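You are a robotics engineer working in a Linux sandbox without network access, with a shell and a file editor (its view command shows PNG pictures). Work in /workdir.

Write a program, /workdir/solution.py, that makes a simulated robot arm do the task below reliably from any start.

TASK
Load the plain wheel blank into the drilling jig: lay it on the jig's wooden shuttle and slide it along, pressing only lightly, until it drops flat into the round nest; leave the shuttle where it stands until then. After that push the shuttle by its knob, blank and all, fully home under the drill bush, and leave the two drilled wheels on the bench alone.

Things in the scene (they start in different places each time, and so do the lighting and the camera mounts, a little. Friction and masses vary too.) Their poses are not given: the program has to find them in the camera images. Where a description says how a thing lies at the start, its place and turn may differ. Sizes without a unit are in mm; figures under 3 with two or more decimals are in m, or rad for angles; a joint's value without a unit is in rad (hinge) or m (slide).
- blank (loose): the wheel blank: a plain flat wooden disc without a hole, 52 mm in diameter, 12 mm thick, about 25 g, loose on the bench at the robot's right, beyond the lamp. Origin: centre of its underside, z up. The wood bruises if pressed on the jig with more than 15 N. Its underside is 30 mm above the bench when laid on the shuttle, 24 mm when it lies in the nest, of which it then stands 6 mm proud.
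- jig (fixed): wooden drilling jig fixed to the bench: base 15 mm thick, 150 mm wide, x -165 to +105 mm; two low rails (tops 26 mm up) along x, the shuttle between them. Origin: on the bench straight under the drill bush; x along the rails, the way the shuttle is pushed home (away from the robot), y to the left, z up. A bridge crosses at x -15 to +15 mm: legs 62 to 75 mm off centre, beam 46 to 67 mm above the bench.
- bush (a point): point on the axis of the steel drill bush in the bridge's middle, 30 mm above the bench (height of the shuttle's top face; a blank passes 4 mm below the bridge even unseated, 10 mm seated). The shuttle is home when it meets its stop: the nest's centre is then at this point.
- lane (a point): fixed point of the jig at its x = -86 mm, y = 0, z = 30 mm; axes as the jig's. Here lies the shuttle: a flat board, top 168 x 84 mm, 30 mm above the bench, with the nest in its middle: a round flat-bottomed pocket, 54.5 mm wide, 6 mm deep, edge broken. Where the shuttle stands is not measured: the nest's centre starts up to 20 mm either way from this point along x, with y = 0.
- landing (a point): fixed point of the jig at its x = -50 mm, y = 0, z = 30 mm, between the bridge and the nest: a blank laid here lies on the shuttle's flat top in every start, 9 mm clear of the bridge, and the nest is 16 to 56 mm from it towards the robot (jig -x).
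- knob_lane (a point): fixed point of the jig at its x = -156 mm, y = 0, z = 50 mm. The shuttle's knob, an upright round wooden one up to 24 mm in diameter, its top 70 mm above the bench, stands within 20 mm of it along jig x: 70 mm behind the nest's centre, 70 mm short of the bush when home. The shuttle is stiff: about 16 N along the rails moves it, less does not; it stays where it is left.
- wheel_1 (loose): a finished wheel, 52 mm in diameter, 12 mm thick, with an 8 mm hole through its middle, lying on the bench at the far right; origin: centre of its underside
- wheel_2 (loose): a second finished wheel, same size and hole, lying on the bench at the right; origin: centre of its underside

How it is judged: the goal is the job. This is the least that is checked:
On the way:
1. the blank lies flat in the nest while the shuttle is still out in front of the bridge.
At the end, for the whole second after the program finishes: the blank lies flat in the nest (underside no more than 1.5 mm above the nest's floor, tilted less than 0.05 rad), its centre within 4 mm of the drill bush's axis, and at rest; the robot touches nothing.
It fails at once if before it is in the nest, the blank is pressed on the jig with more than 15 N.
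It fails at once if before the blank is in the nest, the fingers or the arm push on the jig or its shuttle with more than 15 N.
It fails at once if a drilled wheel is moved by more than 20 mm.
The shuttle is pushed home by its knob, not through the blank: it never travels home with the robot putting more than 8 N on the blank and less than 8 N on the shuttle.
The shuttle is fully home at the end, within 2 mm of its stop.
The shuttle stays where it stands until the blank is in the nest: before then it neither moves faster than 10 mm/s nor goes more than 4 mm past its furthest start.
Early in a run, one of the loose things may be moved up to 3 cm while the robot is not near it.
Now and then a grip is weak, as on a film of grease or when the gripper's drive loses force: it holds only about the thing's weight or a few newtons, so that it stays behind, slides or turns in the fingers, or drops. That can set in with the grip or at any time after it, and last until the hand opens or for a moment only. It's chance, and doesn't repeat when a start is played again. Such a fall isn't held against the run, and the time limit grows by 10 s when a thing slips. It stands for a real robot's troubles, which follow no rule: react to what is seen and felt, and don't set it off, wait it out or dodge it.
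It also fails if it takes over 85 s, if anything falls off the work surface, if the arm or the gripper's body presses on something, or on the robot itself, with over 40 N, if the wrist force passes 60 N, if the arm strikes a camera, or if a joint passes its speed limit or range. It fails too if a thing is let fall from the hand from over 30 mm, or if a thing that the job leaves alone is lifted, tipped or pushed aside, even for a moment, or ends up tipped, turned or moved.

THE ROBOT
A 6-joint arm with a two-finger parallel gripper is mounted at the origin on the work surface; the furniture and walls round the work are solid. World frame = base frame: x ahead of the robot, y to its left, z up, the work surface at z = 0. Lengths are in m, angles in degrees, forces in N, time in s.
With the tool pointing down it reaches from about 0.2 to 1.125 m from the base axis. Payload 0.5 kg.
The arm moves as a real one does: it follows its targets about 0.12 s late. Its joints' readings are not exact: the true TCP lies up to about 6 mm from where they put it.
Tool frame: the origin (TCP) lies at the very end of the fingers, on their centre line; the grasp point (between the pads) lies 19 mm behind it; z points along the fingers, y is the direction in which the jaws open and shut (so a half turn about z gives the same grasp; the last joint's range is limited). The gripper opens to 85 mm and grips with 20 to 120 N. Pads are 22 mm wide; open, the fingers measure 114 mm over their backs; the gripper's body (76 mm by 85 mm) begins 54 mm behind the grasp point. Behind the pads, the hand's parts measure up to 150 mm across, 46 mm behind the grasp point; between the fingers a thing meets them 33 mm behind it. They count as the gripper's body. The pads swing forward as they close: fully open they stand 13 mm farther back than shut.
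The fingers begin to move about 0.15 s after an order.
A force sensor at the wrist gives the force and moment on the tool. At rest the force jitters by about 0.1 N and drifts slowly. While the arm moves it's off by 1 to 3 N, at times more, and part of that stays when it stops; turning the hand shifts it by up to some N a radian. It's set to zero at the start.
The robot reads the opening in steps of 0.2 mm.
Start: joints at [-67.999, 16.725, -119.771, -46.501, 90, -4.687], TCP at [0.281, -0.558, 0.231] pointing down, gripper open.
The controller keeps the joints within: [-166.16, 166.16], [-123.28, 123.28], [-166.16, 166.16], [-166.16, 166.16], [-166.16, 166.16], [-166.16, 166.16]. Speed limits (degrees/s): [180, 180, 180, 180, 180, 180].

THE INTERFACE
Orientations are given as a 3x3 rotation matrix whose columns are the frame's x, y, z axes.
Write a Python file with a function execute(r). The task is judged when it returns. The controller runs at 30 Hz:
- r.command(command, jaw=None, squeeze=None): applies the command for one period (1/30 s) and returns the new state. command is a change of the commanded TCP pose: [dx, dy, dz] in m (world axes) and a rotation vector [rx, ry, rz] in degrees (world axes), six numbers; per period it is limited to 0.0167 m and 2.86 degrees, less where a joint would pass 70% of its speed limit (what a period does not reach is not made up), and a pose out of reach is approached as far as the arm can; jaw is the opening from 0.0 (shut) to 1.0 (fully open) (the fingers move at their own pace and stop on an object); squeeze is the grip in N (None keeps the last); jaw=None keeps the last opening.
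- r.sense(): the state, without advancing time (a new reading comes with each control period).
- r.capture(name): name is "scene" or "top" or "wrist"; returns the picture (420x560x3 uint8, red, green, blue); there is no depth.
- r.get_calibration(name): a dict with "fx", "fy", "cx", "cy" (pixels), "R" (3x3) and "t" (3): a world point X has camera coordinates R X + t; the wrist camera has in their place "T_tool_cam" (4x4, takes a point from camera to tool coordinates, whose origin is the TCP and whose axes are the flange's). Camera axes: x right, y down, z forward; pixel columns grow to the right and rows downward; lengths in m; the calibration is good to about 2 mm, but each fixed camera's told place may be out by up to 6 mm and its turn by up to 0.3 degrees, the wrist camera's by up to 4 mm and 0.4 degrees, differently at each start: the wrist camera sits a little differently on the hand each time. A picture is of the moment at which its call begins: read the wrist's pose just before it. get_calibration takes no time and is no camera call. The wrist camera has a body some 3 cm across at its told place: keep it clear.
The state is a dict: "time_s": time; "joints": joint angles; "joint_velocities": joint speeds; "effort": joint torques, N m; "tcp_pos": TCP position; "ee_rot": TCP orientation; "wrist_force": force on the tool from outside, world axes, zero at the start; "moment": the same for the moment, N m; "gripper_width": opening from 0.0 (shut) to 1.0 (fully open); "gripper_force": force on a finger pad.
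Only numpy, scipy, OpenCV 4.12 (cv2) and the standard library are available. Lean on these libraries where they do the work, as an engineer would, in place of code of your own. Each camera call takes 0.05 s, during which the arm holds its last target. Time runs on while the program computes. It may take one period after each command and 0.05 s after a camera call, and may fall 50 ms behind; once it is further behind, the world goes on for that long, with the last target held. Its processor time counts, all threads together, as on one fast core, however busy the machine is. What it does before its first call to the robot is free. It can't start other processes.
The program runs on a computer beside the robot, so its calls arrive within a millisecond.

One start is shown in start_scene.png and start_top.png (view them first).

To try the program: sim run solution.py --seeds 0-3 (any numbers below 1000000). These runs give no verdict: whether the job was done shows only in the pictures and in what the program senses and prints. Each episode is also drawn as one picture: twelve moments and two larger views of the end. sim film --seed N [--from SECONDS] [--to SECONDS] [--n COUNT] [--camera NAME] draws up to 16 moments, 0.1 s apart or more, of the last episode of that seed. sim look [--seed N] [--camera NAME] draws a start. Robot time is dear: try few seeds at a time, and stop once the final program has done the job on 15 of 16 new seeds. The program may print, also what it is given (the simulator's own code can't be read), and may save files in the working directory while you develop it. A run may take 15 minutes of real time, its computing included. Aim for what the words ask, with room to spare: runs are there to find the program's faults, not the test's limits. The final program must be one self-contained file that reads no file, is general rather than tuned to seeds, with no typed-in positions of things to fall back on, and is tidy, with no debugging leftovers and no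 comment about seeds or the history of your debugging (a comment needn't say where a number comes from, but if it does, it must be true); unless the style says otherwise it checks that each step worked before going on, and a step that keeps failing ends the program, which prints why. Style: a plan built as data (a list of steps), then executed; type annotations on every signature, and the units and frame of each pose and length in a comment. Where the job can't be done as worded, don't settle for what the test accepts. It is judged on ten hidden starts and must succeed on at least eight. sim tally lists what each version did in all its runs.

View /workdir/start_scene.png

View /workdir/start_top.png

```bash
cd /workdir; ls -la; sim --help; sim run --help; sim look --help; sim film --help; nproc; python3 -c "import cv2,scipy;print(cv2.__version__,scipy.__version__)"
```

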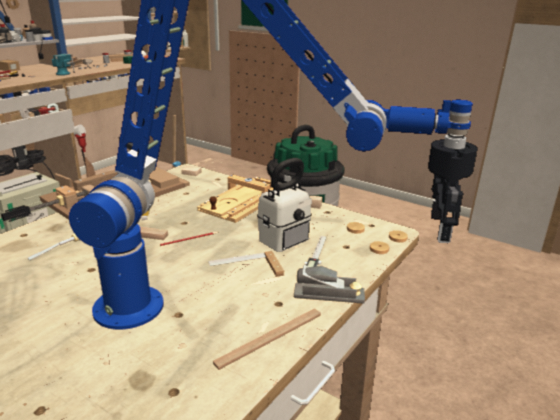

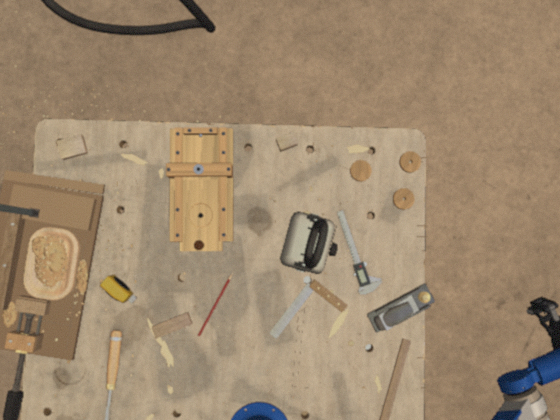

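```text
total 700
drwxr-xr-x  3 agent agent   4096 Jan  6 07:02 .
drwxr-xr-x 23 root  root    4096 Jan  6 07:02 ..
drwxr-xr-x  2 agent agent   4096 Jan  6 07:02 pics
-rw-r--r--  1 agent agent 325901 Jan  1  1970 start_scene.png
-rw-r--r--  1 agent agent 375136 Jan  1  1970 start_top.png
usage: sim [-h] {run,look,film,tally} ...

positional arguments:
  {run,look,film,tally}

options:
  -h, --help            show this help message and exit
usage: sim run [-h] [--seeds SEEDS] [--film] program

positional arguments:
  program

options:
  -h, --help     show this help message and exit
  --seeds SEEDS
  --film
usage: sim look [-h] [--seed SEED] [--camera CAMERA]

options:
  -h, --help       show this help message and exit
  --seed SEED
  --camera CAMERA
usage: sim film [-h] [--seed SEED] [--from START] [--to STOP] [--n N]
                [--camera CAMERA]

options:
  -h, --help       show this help message and exit
  --seed SEED
  --from START
  --to STOP
  --n N
  --camera CAMERA
4
4.12.0 1.16.1
```

```bash
cd /workdir; cat > probe.py <<'E'
import numpy as np, cv2, pickle, time, os
def execute(r):
    s=r.sense(); print(s)
    d={}
    for n in ("scene","top","wrist"):
        d[n]=(r.capture(n), r.get_calibration(n)); print(n,d[n][1])
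    os.makedirs('d',exist_ok=True)
    k=len([f for f in os.listdir('d') if f.startswith('start')])
    pickle.dump(d,open(f'd/start_{time.time():.3f}.pk','wb'))
E
sim run probe.py --seeds 0-1; for s in 2 3 4 5 6 7; do sim look --seed $s --camera top; done; ls pics d
```

```text
seed 0: ran (1.45 s)
  peaks (forces smoothed over 0.04 s; joint_speed as a share of its limit): {'wrist_N': 0.06, 'joint_speed': 0.0}
  printed:
    {'time_s': 0.0, 'joints': array([ -67.99874533,   16.76948629, -119.84848429,  -46.47080404,
             90.00018693,   -4.68711978]), 'joint_velocities': array([ 0.02847694,  0.00042345, -0.09327961, -0.01439687, -0.05865388,
            0.00346991]), 'effort': array([ 3.96389530e-02, -2.25703817e+01,  9.27466545e+00, -1.80755453e+00,
           -8.66275960e-03,  2.04684221e-02]), 'tcp_pos': array([ 0.28041005, -0.55764464,  0.23014725]), 'ee_rot': array([[ 4.49136489e-01, -8.93462643e-01, -9.59218350e-04],
           [-8.93459491e-01, -4.49137463e-01,  2.38270799e-03],
           [-2.55968147e-03, -2.13138363e-04, -9.99996701e-01]]), 'wrist_force': array([0., 0., 0.]), 'moment': array([-3.38280137e-05, -4.75970960e-04,  2.87919784e-04]), 'gripper_force': 0.0, 'gripper_width': 1.0000936768149882}
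    scene {'fx': 493.1485755068674, 'fy': 493.1485755068674, 'cx': 280.32680673750275, 'cy': 206.52244026167264, 'R': array([[ 0.56758579, -0.82277434, -0.02981215],
           [-0.36776979, -0.22097453, -0.90328049],
           [ 0.73660828,  0.52365318, -0.42801355]]), 't': array([-0.33481261,  0.23331004,  1.07887773])}
    top {'fx': 582.2123900602759, 'fy': 582.2123900602759, 'cx': 286.2307210728877, 'cy': 210.79275717660465, 'R': array([[ 0.00267457, -0.99999501,  0.00168208],
           [-0.99621238, -0.00281064, -0.08690793],
           [ 0.08691222, -0.00144327, -0.99621493]]), 't': array([-0.02103858,  0.54635966,  1.32884532])}
    wrist {'fx': 394.3542357665639, 'fy': 394.3542357665639, 'cx': 278.62932313138447, 'cy': 206.3120687015136, 'T_tool_cam': array([[-2.26199106e-04, -9.52472052e-01, -3.04625901e-01,
             7.77075485e-02],
           [ 9.99999963e-01, -2.62413626e-04,  7.79400152e-05,
             3.58372545e-03],
           [-1.54173673e-04, -3.04625872e-01,  9.52472075e-01,
            -1.42810064e-01],
           [ 0.00000000e+00,  0.00000000e+00,  0.00000000e+00,
             1.00000000e+00]])}
seed 1: ran (1.45 s)
  peaks (forces smoothed over 0.04 s; joint_speed as a share of its limit): {'wrist_N': 0.06, 'joint_speed': 0.0}
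  printed:
    {'time_s': 0.0, 'joints': array([ -67.99859034,   16.76962832, -119.84870043,  -46.47095831,
             90.00023071,   -4.68670984]), 'joint_velocities': array([-0.00766653,  0.02590208, -0.08557084,  0.00518067,  0.04192212,
            0.04907467]), 'effort': array([  0.05074311, -22.63752848,   9.30000899,  -1.79995008,
             0.04792155,   0.04767057]), 'tcp_pos': array([ 0.28041114, -0.55764241,  0.23014436]), 'ee_rot': array([[ 4.49132510e-01, -8.93464642e-01, -9.59849549e-04],
           [-8.93461481e-01, -4.49133485e-01,  2.38629129e-03],
           [-2.56316746e-03, -2.14172396e-04, -9.99996692e-01]]), 'wrist_force': array([0., 0., 0.]), 'moment': array([0.00551677, 0.00367764, 0.00207878]), 'gripper_force': 0.0, 'gripper_width': 1.0000936768149882}
    scene {'fx': 493.1485755068674, 'fy': 493.1485755068674, 'cx': 280.32680673750275, 'cy': 206.52244026167264, 'R': array([[ 0.5762665 , -0.81725254, -0.0038998 ],
           [-0.3500466 , -0.24250962, -0.90479637],
           [ 0.73850139,  0.52276895, -0.42582664]]), 't': array([-0.33740371,  0.23905604,  1.05729675])}
    top {'fx': 582.2123900602759, 'fy': 582.2123900602759, 'cx': 286.2307210728877, 'cy': 210.79275717660465, 'R': array([[-0.01928465, -0.9997997 ,  0.00535384],
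           [-0.99786732,  0.01891283, -0.06247485],
           [ 0.06236108, -0.00654723, -0.99803218]]), 't': array([-0.02732182,  0.51364425,  1.33724551])}
    wrist {'fx': 394.3542357665639, 'fy': 394.3542357665639, 'cx': 278.62932313138447, 'cy': 206.3120687015136, 'T_tool_cam': array([[-2.26199106e-04, -9.52472052e-01, -3.04625901e-01,
             7.77075775e-02],
           [ 9.99999963e-01, -2.62413626e-04,  7.79400152e-05,
             3.58448933e-03],
           [-1.54173673e-04, -3.04625872e-01,  9.52472075e-01,
            -1.42811878e-01],
           [ 0.00000000e+00,  0.00000000e+00,  0.00000000e+00,
             1.00000000e+00]])}
2 run
picture: /workdir/pics/look_1.png
picture: /workdir/pics/look_2.png
picture: /workdir/pics/look_3.png
picture: /workdir/pics/look_4.png
picture: /workdir/pics/look_5.png
picture: /workdir/pics/look_6.png
d:
start_1799218980.266.pk
start_1799218980.727.pk

pics:
look_1.png
look_2.png
look_3.png
look_4.png
look_5.png
look_6.png
```

```bash
cd /workdir; python3 -c "
import cv2,numpy as np,pickle,glob
ims=[cv2.imread(f'pics/look_{i}.png') for i in range(1,7)]
print(ims[0].shape)
cv2.imwrite('m.png',np.vstack([np.hstack(ims[:3]),np.hstack(ims[3:])]))
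d=pickle.load(open(sorted(glob.glob('d/start*'))[0],'rb'))
cv2.imwrite('m2.png',cv2.resize(d['top'][0][100:300,140:450,::-1],None,fx=5,fy=5,interpolation=cv2.INTER_CUBIC))
cv2.imwrite('m3.png',np.hstack([d['wrist'][0],d['scene'][0]])[:,:,::-1])
"
```

View /workdir/m.png

View /workdir/m2.png

View /workdir/m3.png

```text
(420, 560, 3)
```

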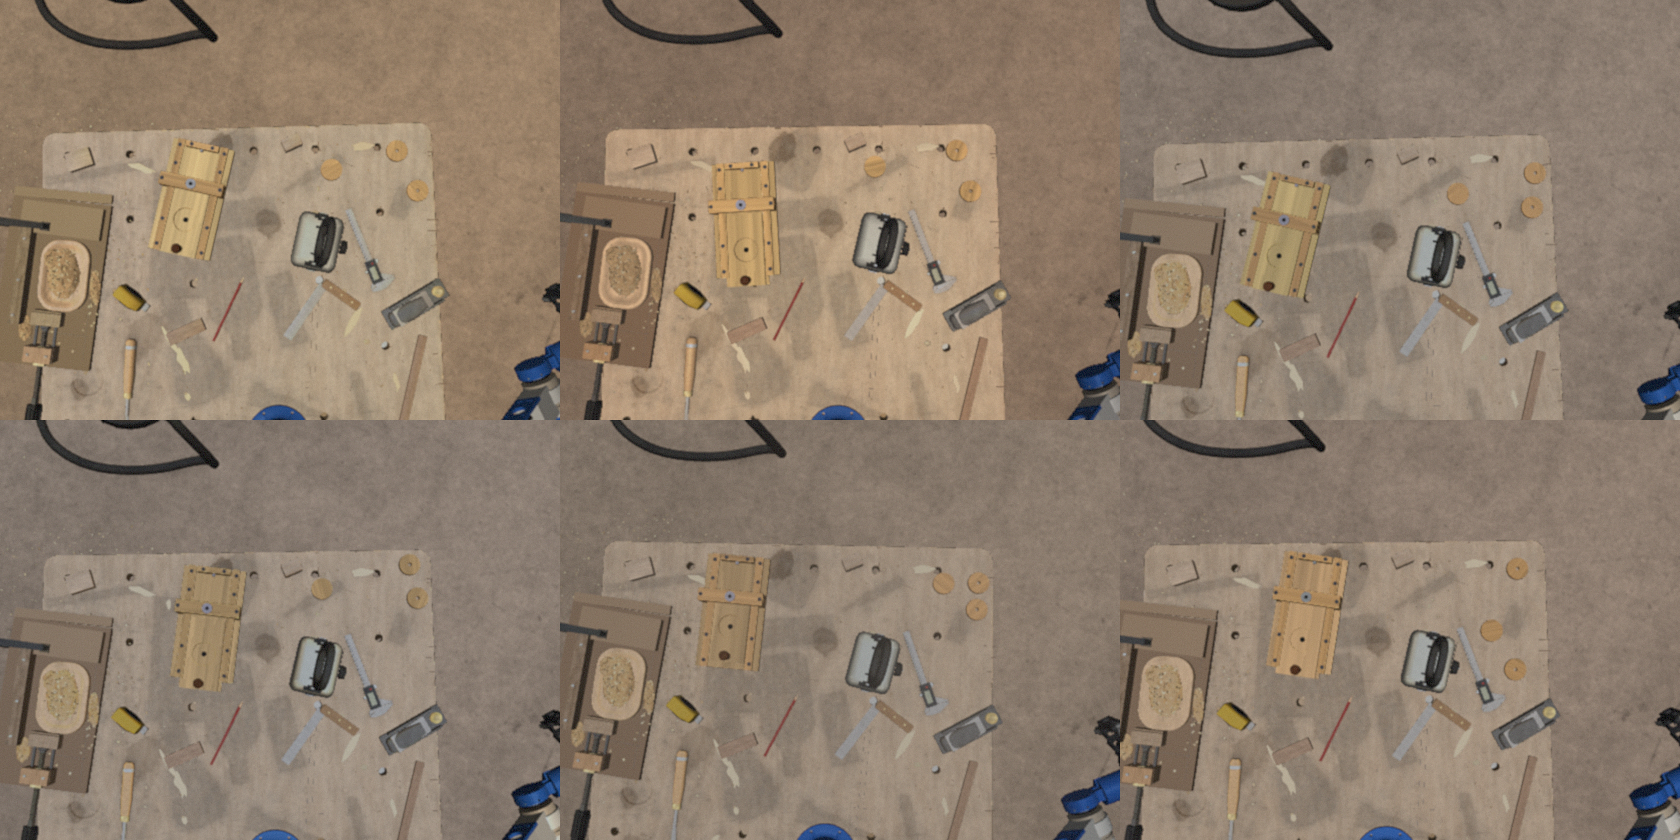

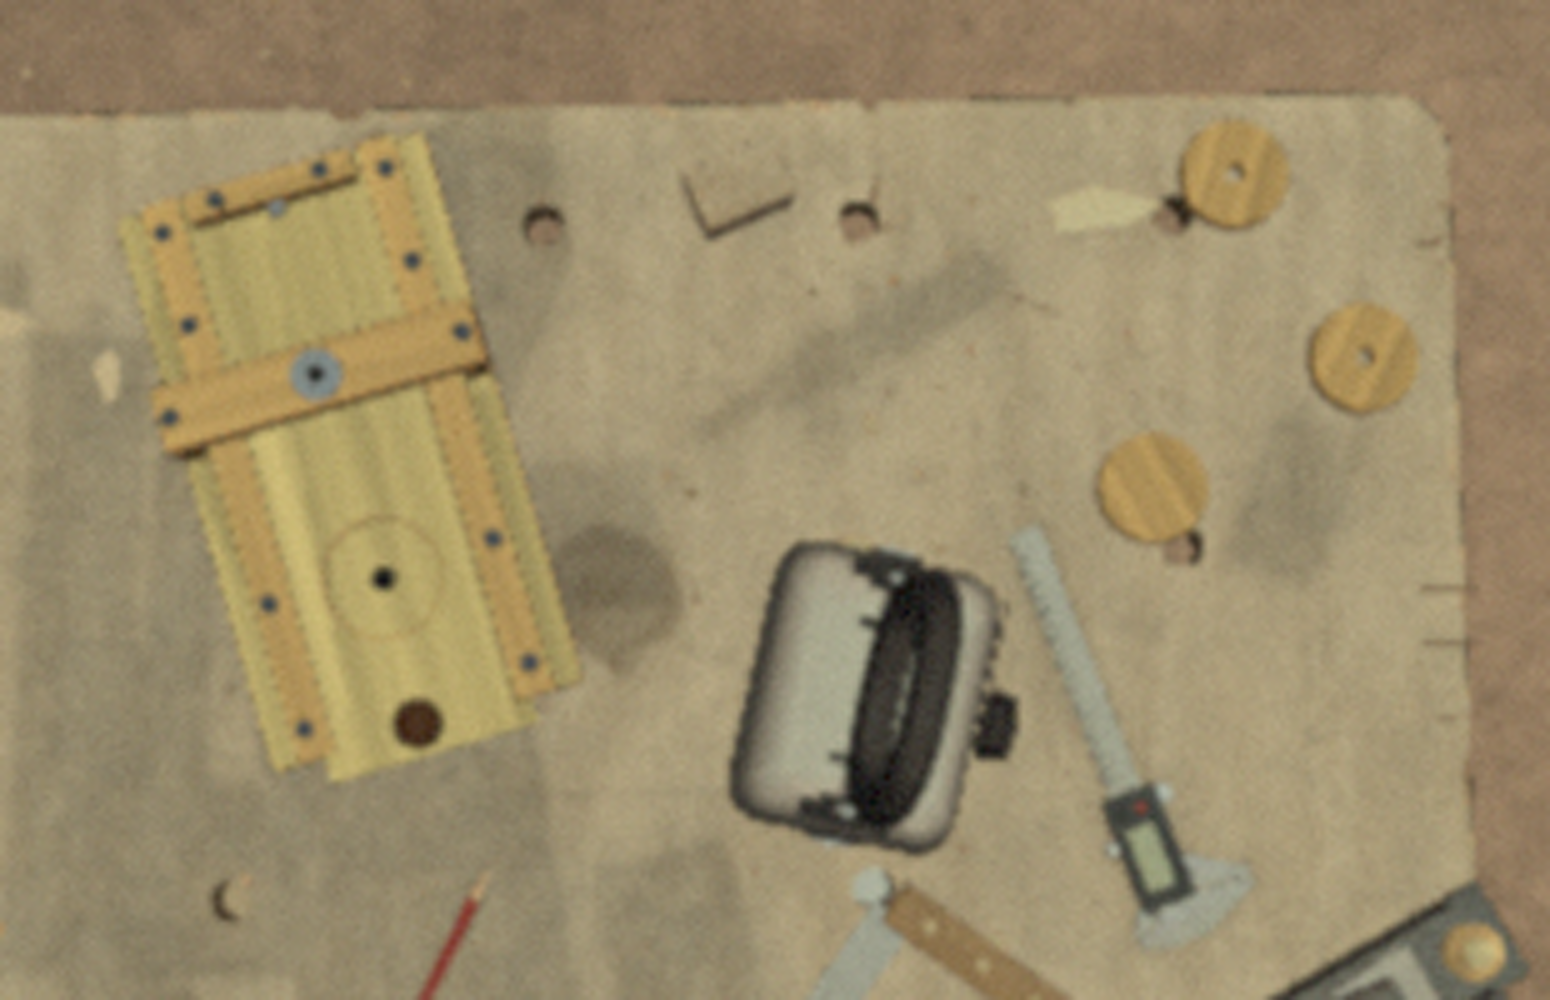

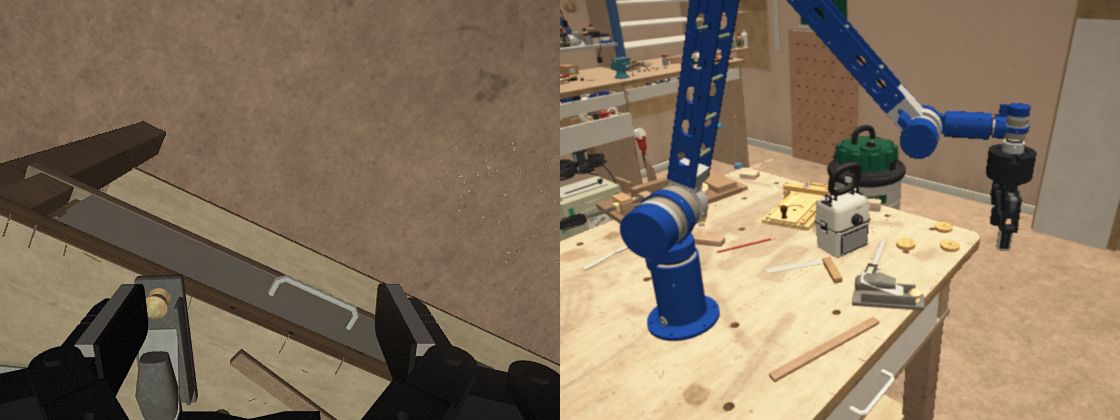

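```bash
cd /workdir; sed -i 's/; print(s)//; s/; print(n,d\[n\]\[1\])//' probe.py; sim run probe.py --seeds 2-19 | tail -3
cat > common.py <<'E'
import cv2,numpy as np,pickle,glob
def starts(): return [pickle.load(open(f,'rb')) for f in sorted(glob.glob('d/start*'))]
def rect(img,c,z,x0,x1,y0,y1,res):
    K=np.array([[c['fx'],0,c['cx']],[0,c['fy'],c['cy']],[0,0,1]]);R=np.array(c['R']);t=np.array(c['t'])
    A=np.array([[0,-res,x1],[-res,0,y1],[0,0,z]])
    H=K@(R@A+np.outer(t,[0,0,1]))
    return cv2.warpPerspective(img,H,(int((y1-y0)/res),int((x1-x0)/res)),flags=cv2.INTER_CUBIC|cv2.WARP_INVERSE_MAP)
E
python3 -c "
from common import *
S=starts()
ims=[rect(*d['top'],0.012,0.3,0.7,-0.4,0.35,0.0016)[:,:,::-1] for d in S]
cv2.imwrite('m.png',np.vstack([np.hstack(ims[i:i+4]) for i in range(0,20,4)]))
"
```

View /workdir/m.png

```text
seed 19: ran (1.45 s)
  peaks (forces smoothed over 0.04 s; joint_speed as a share of its limit): {'wrist_N': 0.06, 'joint_speed': 0.0}
18 run
```

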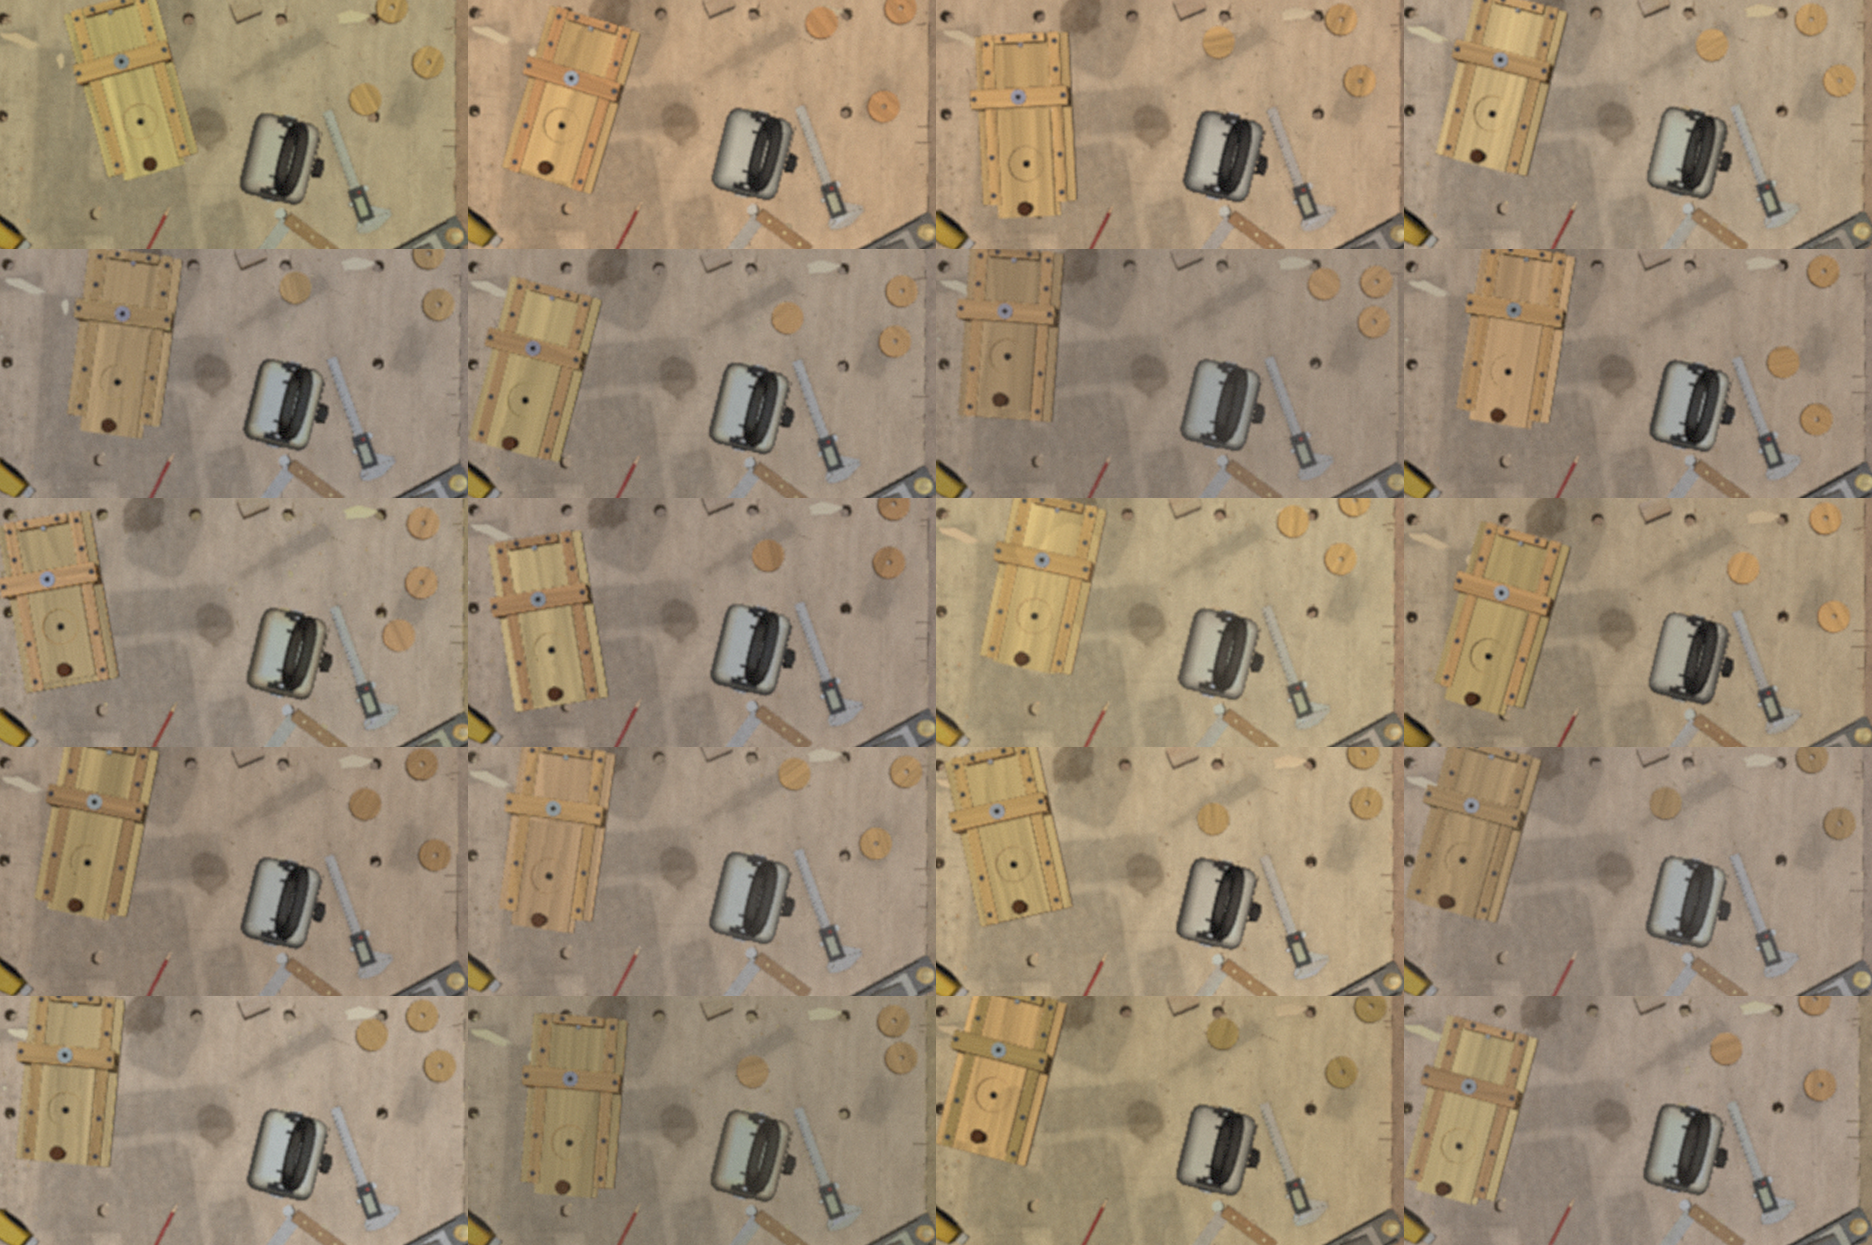

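```bash
cd /workdir; cat > vis.py <<'E'
from __future__ import annotations
from dataclasses import dataclass
import cv2, numpy as np
from scipy import ndimage
from scipy.optimize import least_squares
Array=np.ndarray
@dataclass
class View:
    image: Array
    K: Array
    R: Array
    t: Array
    def project(self, points):
        p=(points@self.R.T+self.t)@self.K.T
        return p[...,:2]/p[...,2:]
    @property
    def eye(self): return -self.R.T@self.t
    def on_plane(self,px,z):
        px=np.asarray(px,float)
        ray=np.concatenate([px,np.ones(px.shape[:-1]+(1,))],-1)@np.linalg.inv(self.K).T@self.R
        return self.eye+ray*((z-self.eye[2])/ray[...,2:])
    def plan(self,centre,half,z,step):
        n=(2*np.asarray(half)/step).astype(int)+1
        o=np.asarray(centre[:2])-half
        A=np.array([[step,0,o[0]],[0,step,o[1]],[0,0,z]])
        H=self.K@(self.R@A+np.outer(self.t,[0,0,1]))
        return cv2.warpPerspective(self.image.astype(np.float32),H,tuple(int(v) for v in n),flags=cv2.INTER_LINEAR|cv2.WARP_INVERSE_MAP,borderMode=cv2.BORDER_REPLICATE),o
def fixed(img,c):
    return View(img,np.array([[c['fx'],0,c['cx']],[0,c['fy'],c['cy']],[0,0,1]]),np.array(c['R']),np.array(c['t']))
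def yellowness(im):
    l=np.log(im+8); return (l[...,0]+l[...,1])/2-l[...,2]
def brightness(im): return np.log(im.mean(-1)+8)
def blob(f,step,inner,ring,sectors=6):
    n=int(ring[1]/step)+1
    y,x=np.mgrid[-n:n+1,-n:n+1]*step
    rr=np.hypot(x,y); sec=((np.arctan2(y,x)+np.pi)/(2*np.pi)*sectors).astype(int)%sectors
    out=[]
    for s in range(sectors):
        a=((rr>=inner[0])&(rr<=inner[1])&((sec==s)|(inner[0]==0))).astype(np.float32); b=((rr>=ring[0])&(rr<=ring[1])&(sec==s)).astype(np.float32)
        out.append(cv2.filter2D(f,-1,a/a.sum()-b/b.sum()))
    out=np.sort(out,0)
    return out[:sectors//2].mean(0)
def peaks(score,o,step,apart,count):
    m=(score==ndimage.maximum_filter(score,int(apart/step)|1))
    j,i=np.nonzero(m); k=np.argsort(-score[j,i])[:count]
    return [(o+step*np.array([i[q],j[q]]),float(score[j[q],i[q]])) for q in k]
C=np.array([0.55,0.0]);HALF=np.array([0.27,0.45])
def discs(v):
    st=0.002
    im,o=v.plan(C,HALF,0.012,st)
    return peaks(blob(yellowness(im),st,(0.014,0.024),(0.028,0.036),8),o,st,0.06,5)
def jig(v):
    st=0.0015
    im,o=v.plan(C,HALF,0.067,st)
    bush=peaks(blob(-yellowness(im),st,(0.004,0.010),(0.013,0.018)),o,st,0.02,8)
    knob=peaks(blob(-brightness(im),st,(0,0.009),(0.014,0.02)),o,st,0.02,15)
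    im,o=v.plan(C,HALF,0.024,st)
    hole=blob(-brightness(im),st,(0,0.003),(0.008,0.02))
    best=[]
    for b,sb in bush:
        for k,sk in knob:
            d=np.linalg.norm(b-k)
            if not 0.06<d<0.185 or (b-k)[0]<0.7*d: continue
            n=k+(b-k)/d*0.07
            i,j=np.round((n-o)/st).astype(int)
            sh=hole[j-2:j+3,i-2:i+3].max()
            best.append((max(sb,0)*max(sk,0)*max(sh,0),sb,sk,sh,b,k,n,d))
    return sorted(best,key=lambda a:-a[0])
if __name__=="__main__":
    from common import starts
    import time
    np.set_printoptions(precision=3,suppress=True)
    for d in starts():
        v=fixed(*d['top']);t=time.time()
        D=discs(v);J=jig(v)
        print(' '.join(f'{p}{s:.2f}' for p,s in D),'|',np.array(J[0][:4]),J[0][4],J[0][5],round(J[0][7],3),'%.3f'%(J[1][0] if len(J)>1 else 0),'%.2f'%(time.time()-t))
E
python3 vis.py
```

```text
[ 0.6   -0.334]0.27 [ 0.688 -0.276]0.26 [ 0.542 -0.234]0.25 [0.338 0.364]0.24 [0.658 0.224]0.06 | [0.553 0.496 0.938 1.189] [0.595 0.149] [0.438 0.105] 0.163 0.005 0.33
[ 0.53  -0.314]0.23 [ 0.664 -0.214]0.23 [0.346 0.36 ]0.22 [ 0.688 -0.342]0.22 [0.662 0.206]0.06 | [0.578 0.506 0.964 1.185] [0.57  0.177] [0.431 0.216] 0.143 0.002 0.28
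[ 0.632 -0.102]0.23 [ 0.57  -0.328]0.23 [ 0.67  -0.298]0.23 [0.342 0.354]0.22 [0.616 0.27 ]0.05 | [0.513 0.517 0.893 1.11 ] [0.541 0.208] [0.37  0.198] 0.171 0.021 0.34
[ 0.628 -0.142]0.27 [ 0.668 -0.3  ]0.26 [ 0.572 -0.346]0.26 [0.344 0.358]0.25 [0.69  0.222]0.05 | [0.56  0.444 1.011 1.248] [0.597 0.188] [0.45  0.222] 0.151 0.013 0.28
[0.344 0.358]0.23 [ 0.612 -0.35 ]0.23 [ 0.638 -0.122]0.23 [ 0.694 -0.334]0.22 [0.37  0.424]0.05 | [0.405 0.438 0.842 1.098] [0.589 0.147] [0.418 0.17 ] 0.172 0.006 0.32
[ 0.59 -0.16]0.25 [ 0.552 -0.332]0.25 [0.34  0.362]0.24 [ 0.634 -0.344]0.24 [0.628 0.27 ]0.05 | [0.476 0.47  0.803 1.262] [0.536 0.235] [0.391 0.27 ] 0.15 0.003 0.26
[0.34  0.356]0.23 [ 0.584 -0.35 ]0.22 [ 0.648 -0.354]0.21 [ 0.644 -0.27 ]0.21 [0.468 0.178]0.06 | [0.23  0.406 0.684 0.827] [0.594 0.229] [0.457 0.235] 0.137 0.002 0.28
[ 0.664 -0.32 ]0.28 [ 0.52  -0.256]0.28 [ 0.428 -0.308]0.27 [0.34  0.356]0.23 [0.466 0.128]0.05 | [0.458 0.436 0.874 1.203] [0.597 0.168] [0.434 0.19 ] 0.164 0.003 0.30
[0.342 0.354]0.27 [ 0.66  -0.326]0.24 [ 0.564 -0.324]0.24 [ 0.48  -0.288]0.23 [0.352 0.422]0.08 | [0.435 0.486 0.814 1.098] [0.564 0.264] [0.424 0.237] 0.142 0.026 0.30
[ 0.608 -0.13 ]0.26 [ 0.69 -0.33]0.26 [ 0.596 -0.322]0.25 [0.348 0.36 ]0.23 [0.612 0.298]0.05 | [0.492 0.448 0.936 1.173] [0.534 0.228] [0.388 0.201] 0.148 0.013 0.30
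[ 0.602 -0.296]0.26 [ 0.696 -0.318]0.26 [ 0.664 -0.22 ]0.25 [0.342 0.36 ]0.21 [0.686 0.21 ]0.06 | [0.296 0.469 0.721 0.874] [0.594 0.173] [0.442 0.202] 0.154 0.007 0.30
[ 0.51  -0.336]0.26 [ 0.668 -0.324]0.26 [ 0.588 -0.192]0.26 [0.334 0.358]0.22 [0.634 0.216]0.05 | [0.51  0.478 0.918 1.163] [0.542 0.186] [0.379 0.229] 0.169 0.003 0.29
[0.344 0.362]0.23 [ 0.528 -0.344]0.23 [ 0.672 -0.324]0.23 [ 0.61  -0.234]0.23 [0.694 0.23 ]0.05 | [0.402 0.396 0.843 1.204] [0.606 0.19 ] [0.445 0.219] 0.163 0.004 0.29
[ 0.546 -0.302]0.26 [ 0.658 -0.172]0.26 [ 0.662 -0.35 ]0.25 [0.35  0.362]0.22 [0.608 0.256]0.06 | [0.21  0.414 0.615 0.823] [0.595 0.204] [0.424 0.226] 0.172 0.002 0.29
[ 0.586 -0.092]0.24 [ 0.69  -0.332]0.24 [ 0.61  -0.338]0.23 [0.338 0.364]0.23 [0.488 0.158]0.05 | [0.481 0.471 0.857 1.19 ] [0.591 0.241] [0.444 0.205] 0.151 0.030 0.28
[0.342 0.362]0.21 [ 0.578 -0.346]0.20 [ 0.684 -0.302]0.20 [ 0.61  -0.068]0.18 [0.662 0.156]0.04 | [0.207 0.374 0.684 0.811] [0.6   0.231] [0.451 0.269] 0.153 0.012 0.30
[ 0.668 -0.324]0.27 [ 0.638 -0.244]0.27 [ 0.588 -0.352]0.27 [0.338 0.352]0.24 [0.61 0.29]0.07 | [0.369 0.425 0.81  1.074] [0.598 0.235] [0.447 0.246] 0.152 0.023 0.30
[0.336 0.36 ]0.21 [ 0.66 -0.33]0.21 [ 0.6   -0.342]0.21 [ 0.58  -0.104]0.20 [0.438 0.128]0.05 | [0.232 0.453 0.628 0.813] [0.562 0.179] [0.396 0.19 ] 0.167 0.002 0.30
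[ 0.578 -0.298]0.23 [ 0.64  -0.108]0.23 [0.344 0.362]0.23 [ 0.684 -0.344]0.22 [0.696 0.274]0.05 | [0.522 0.489 0.977 1.092] [0.606 0.24 ] [0.472 0.269] 0.137 0.005 0.28
[ 0.558 -0.314]0.26 [ 0.616 -0.164]0.25 [ 0.694 -0.306]0.25 [0.344 0.364]0.21 [0.642 0.27 ]0.05 | [0.239 0.383 0.734 0.852] [0.55  0.235] [0.393 0.275] 0.162 0.015 0.26
```

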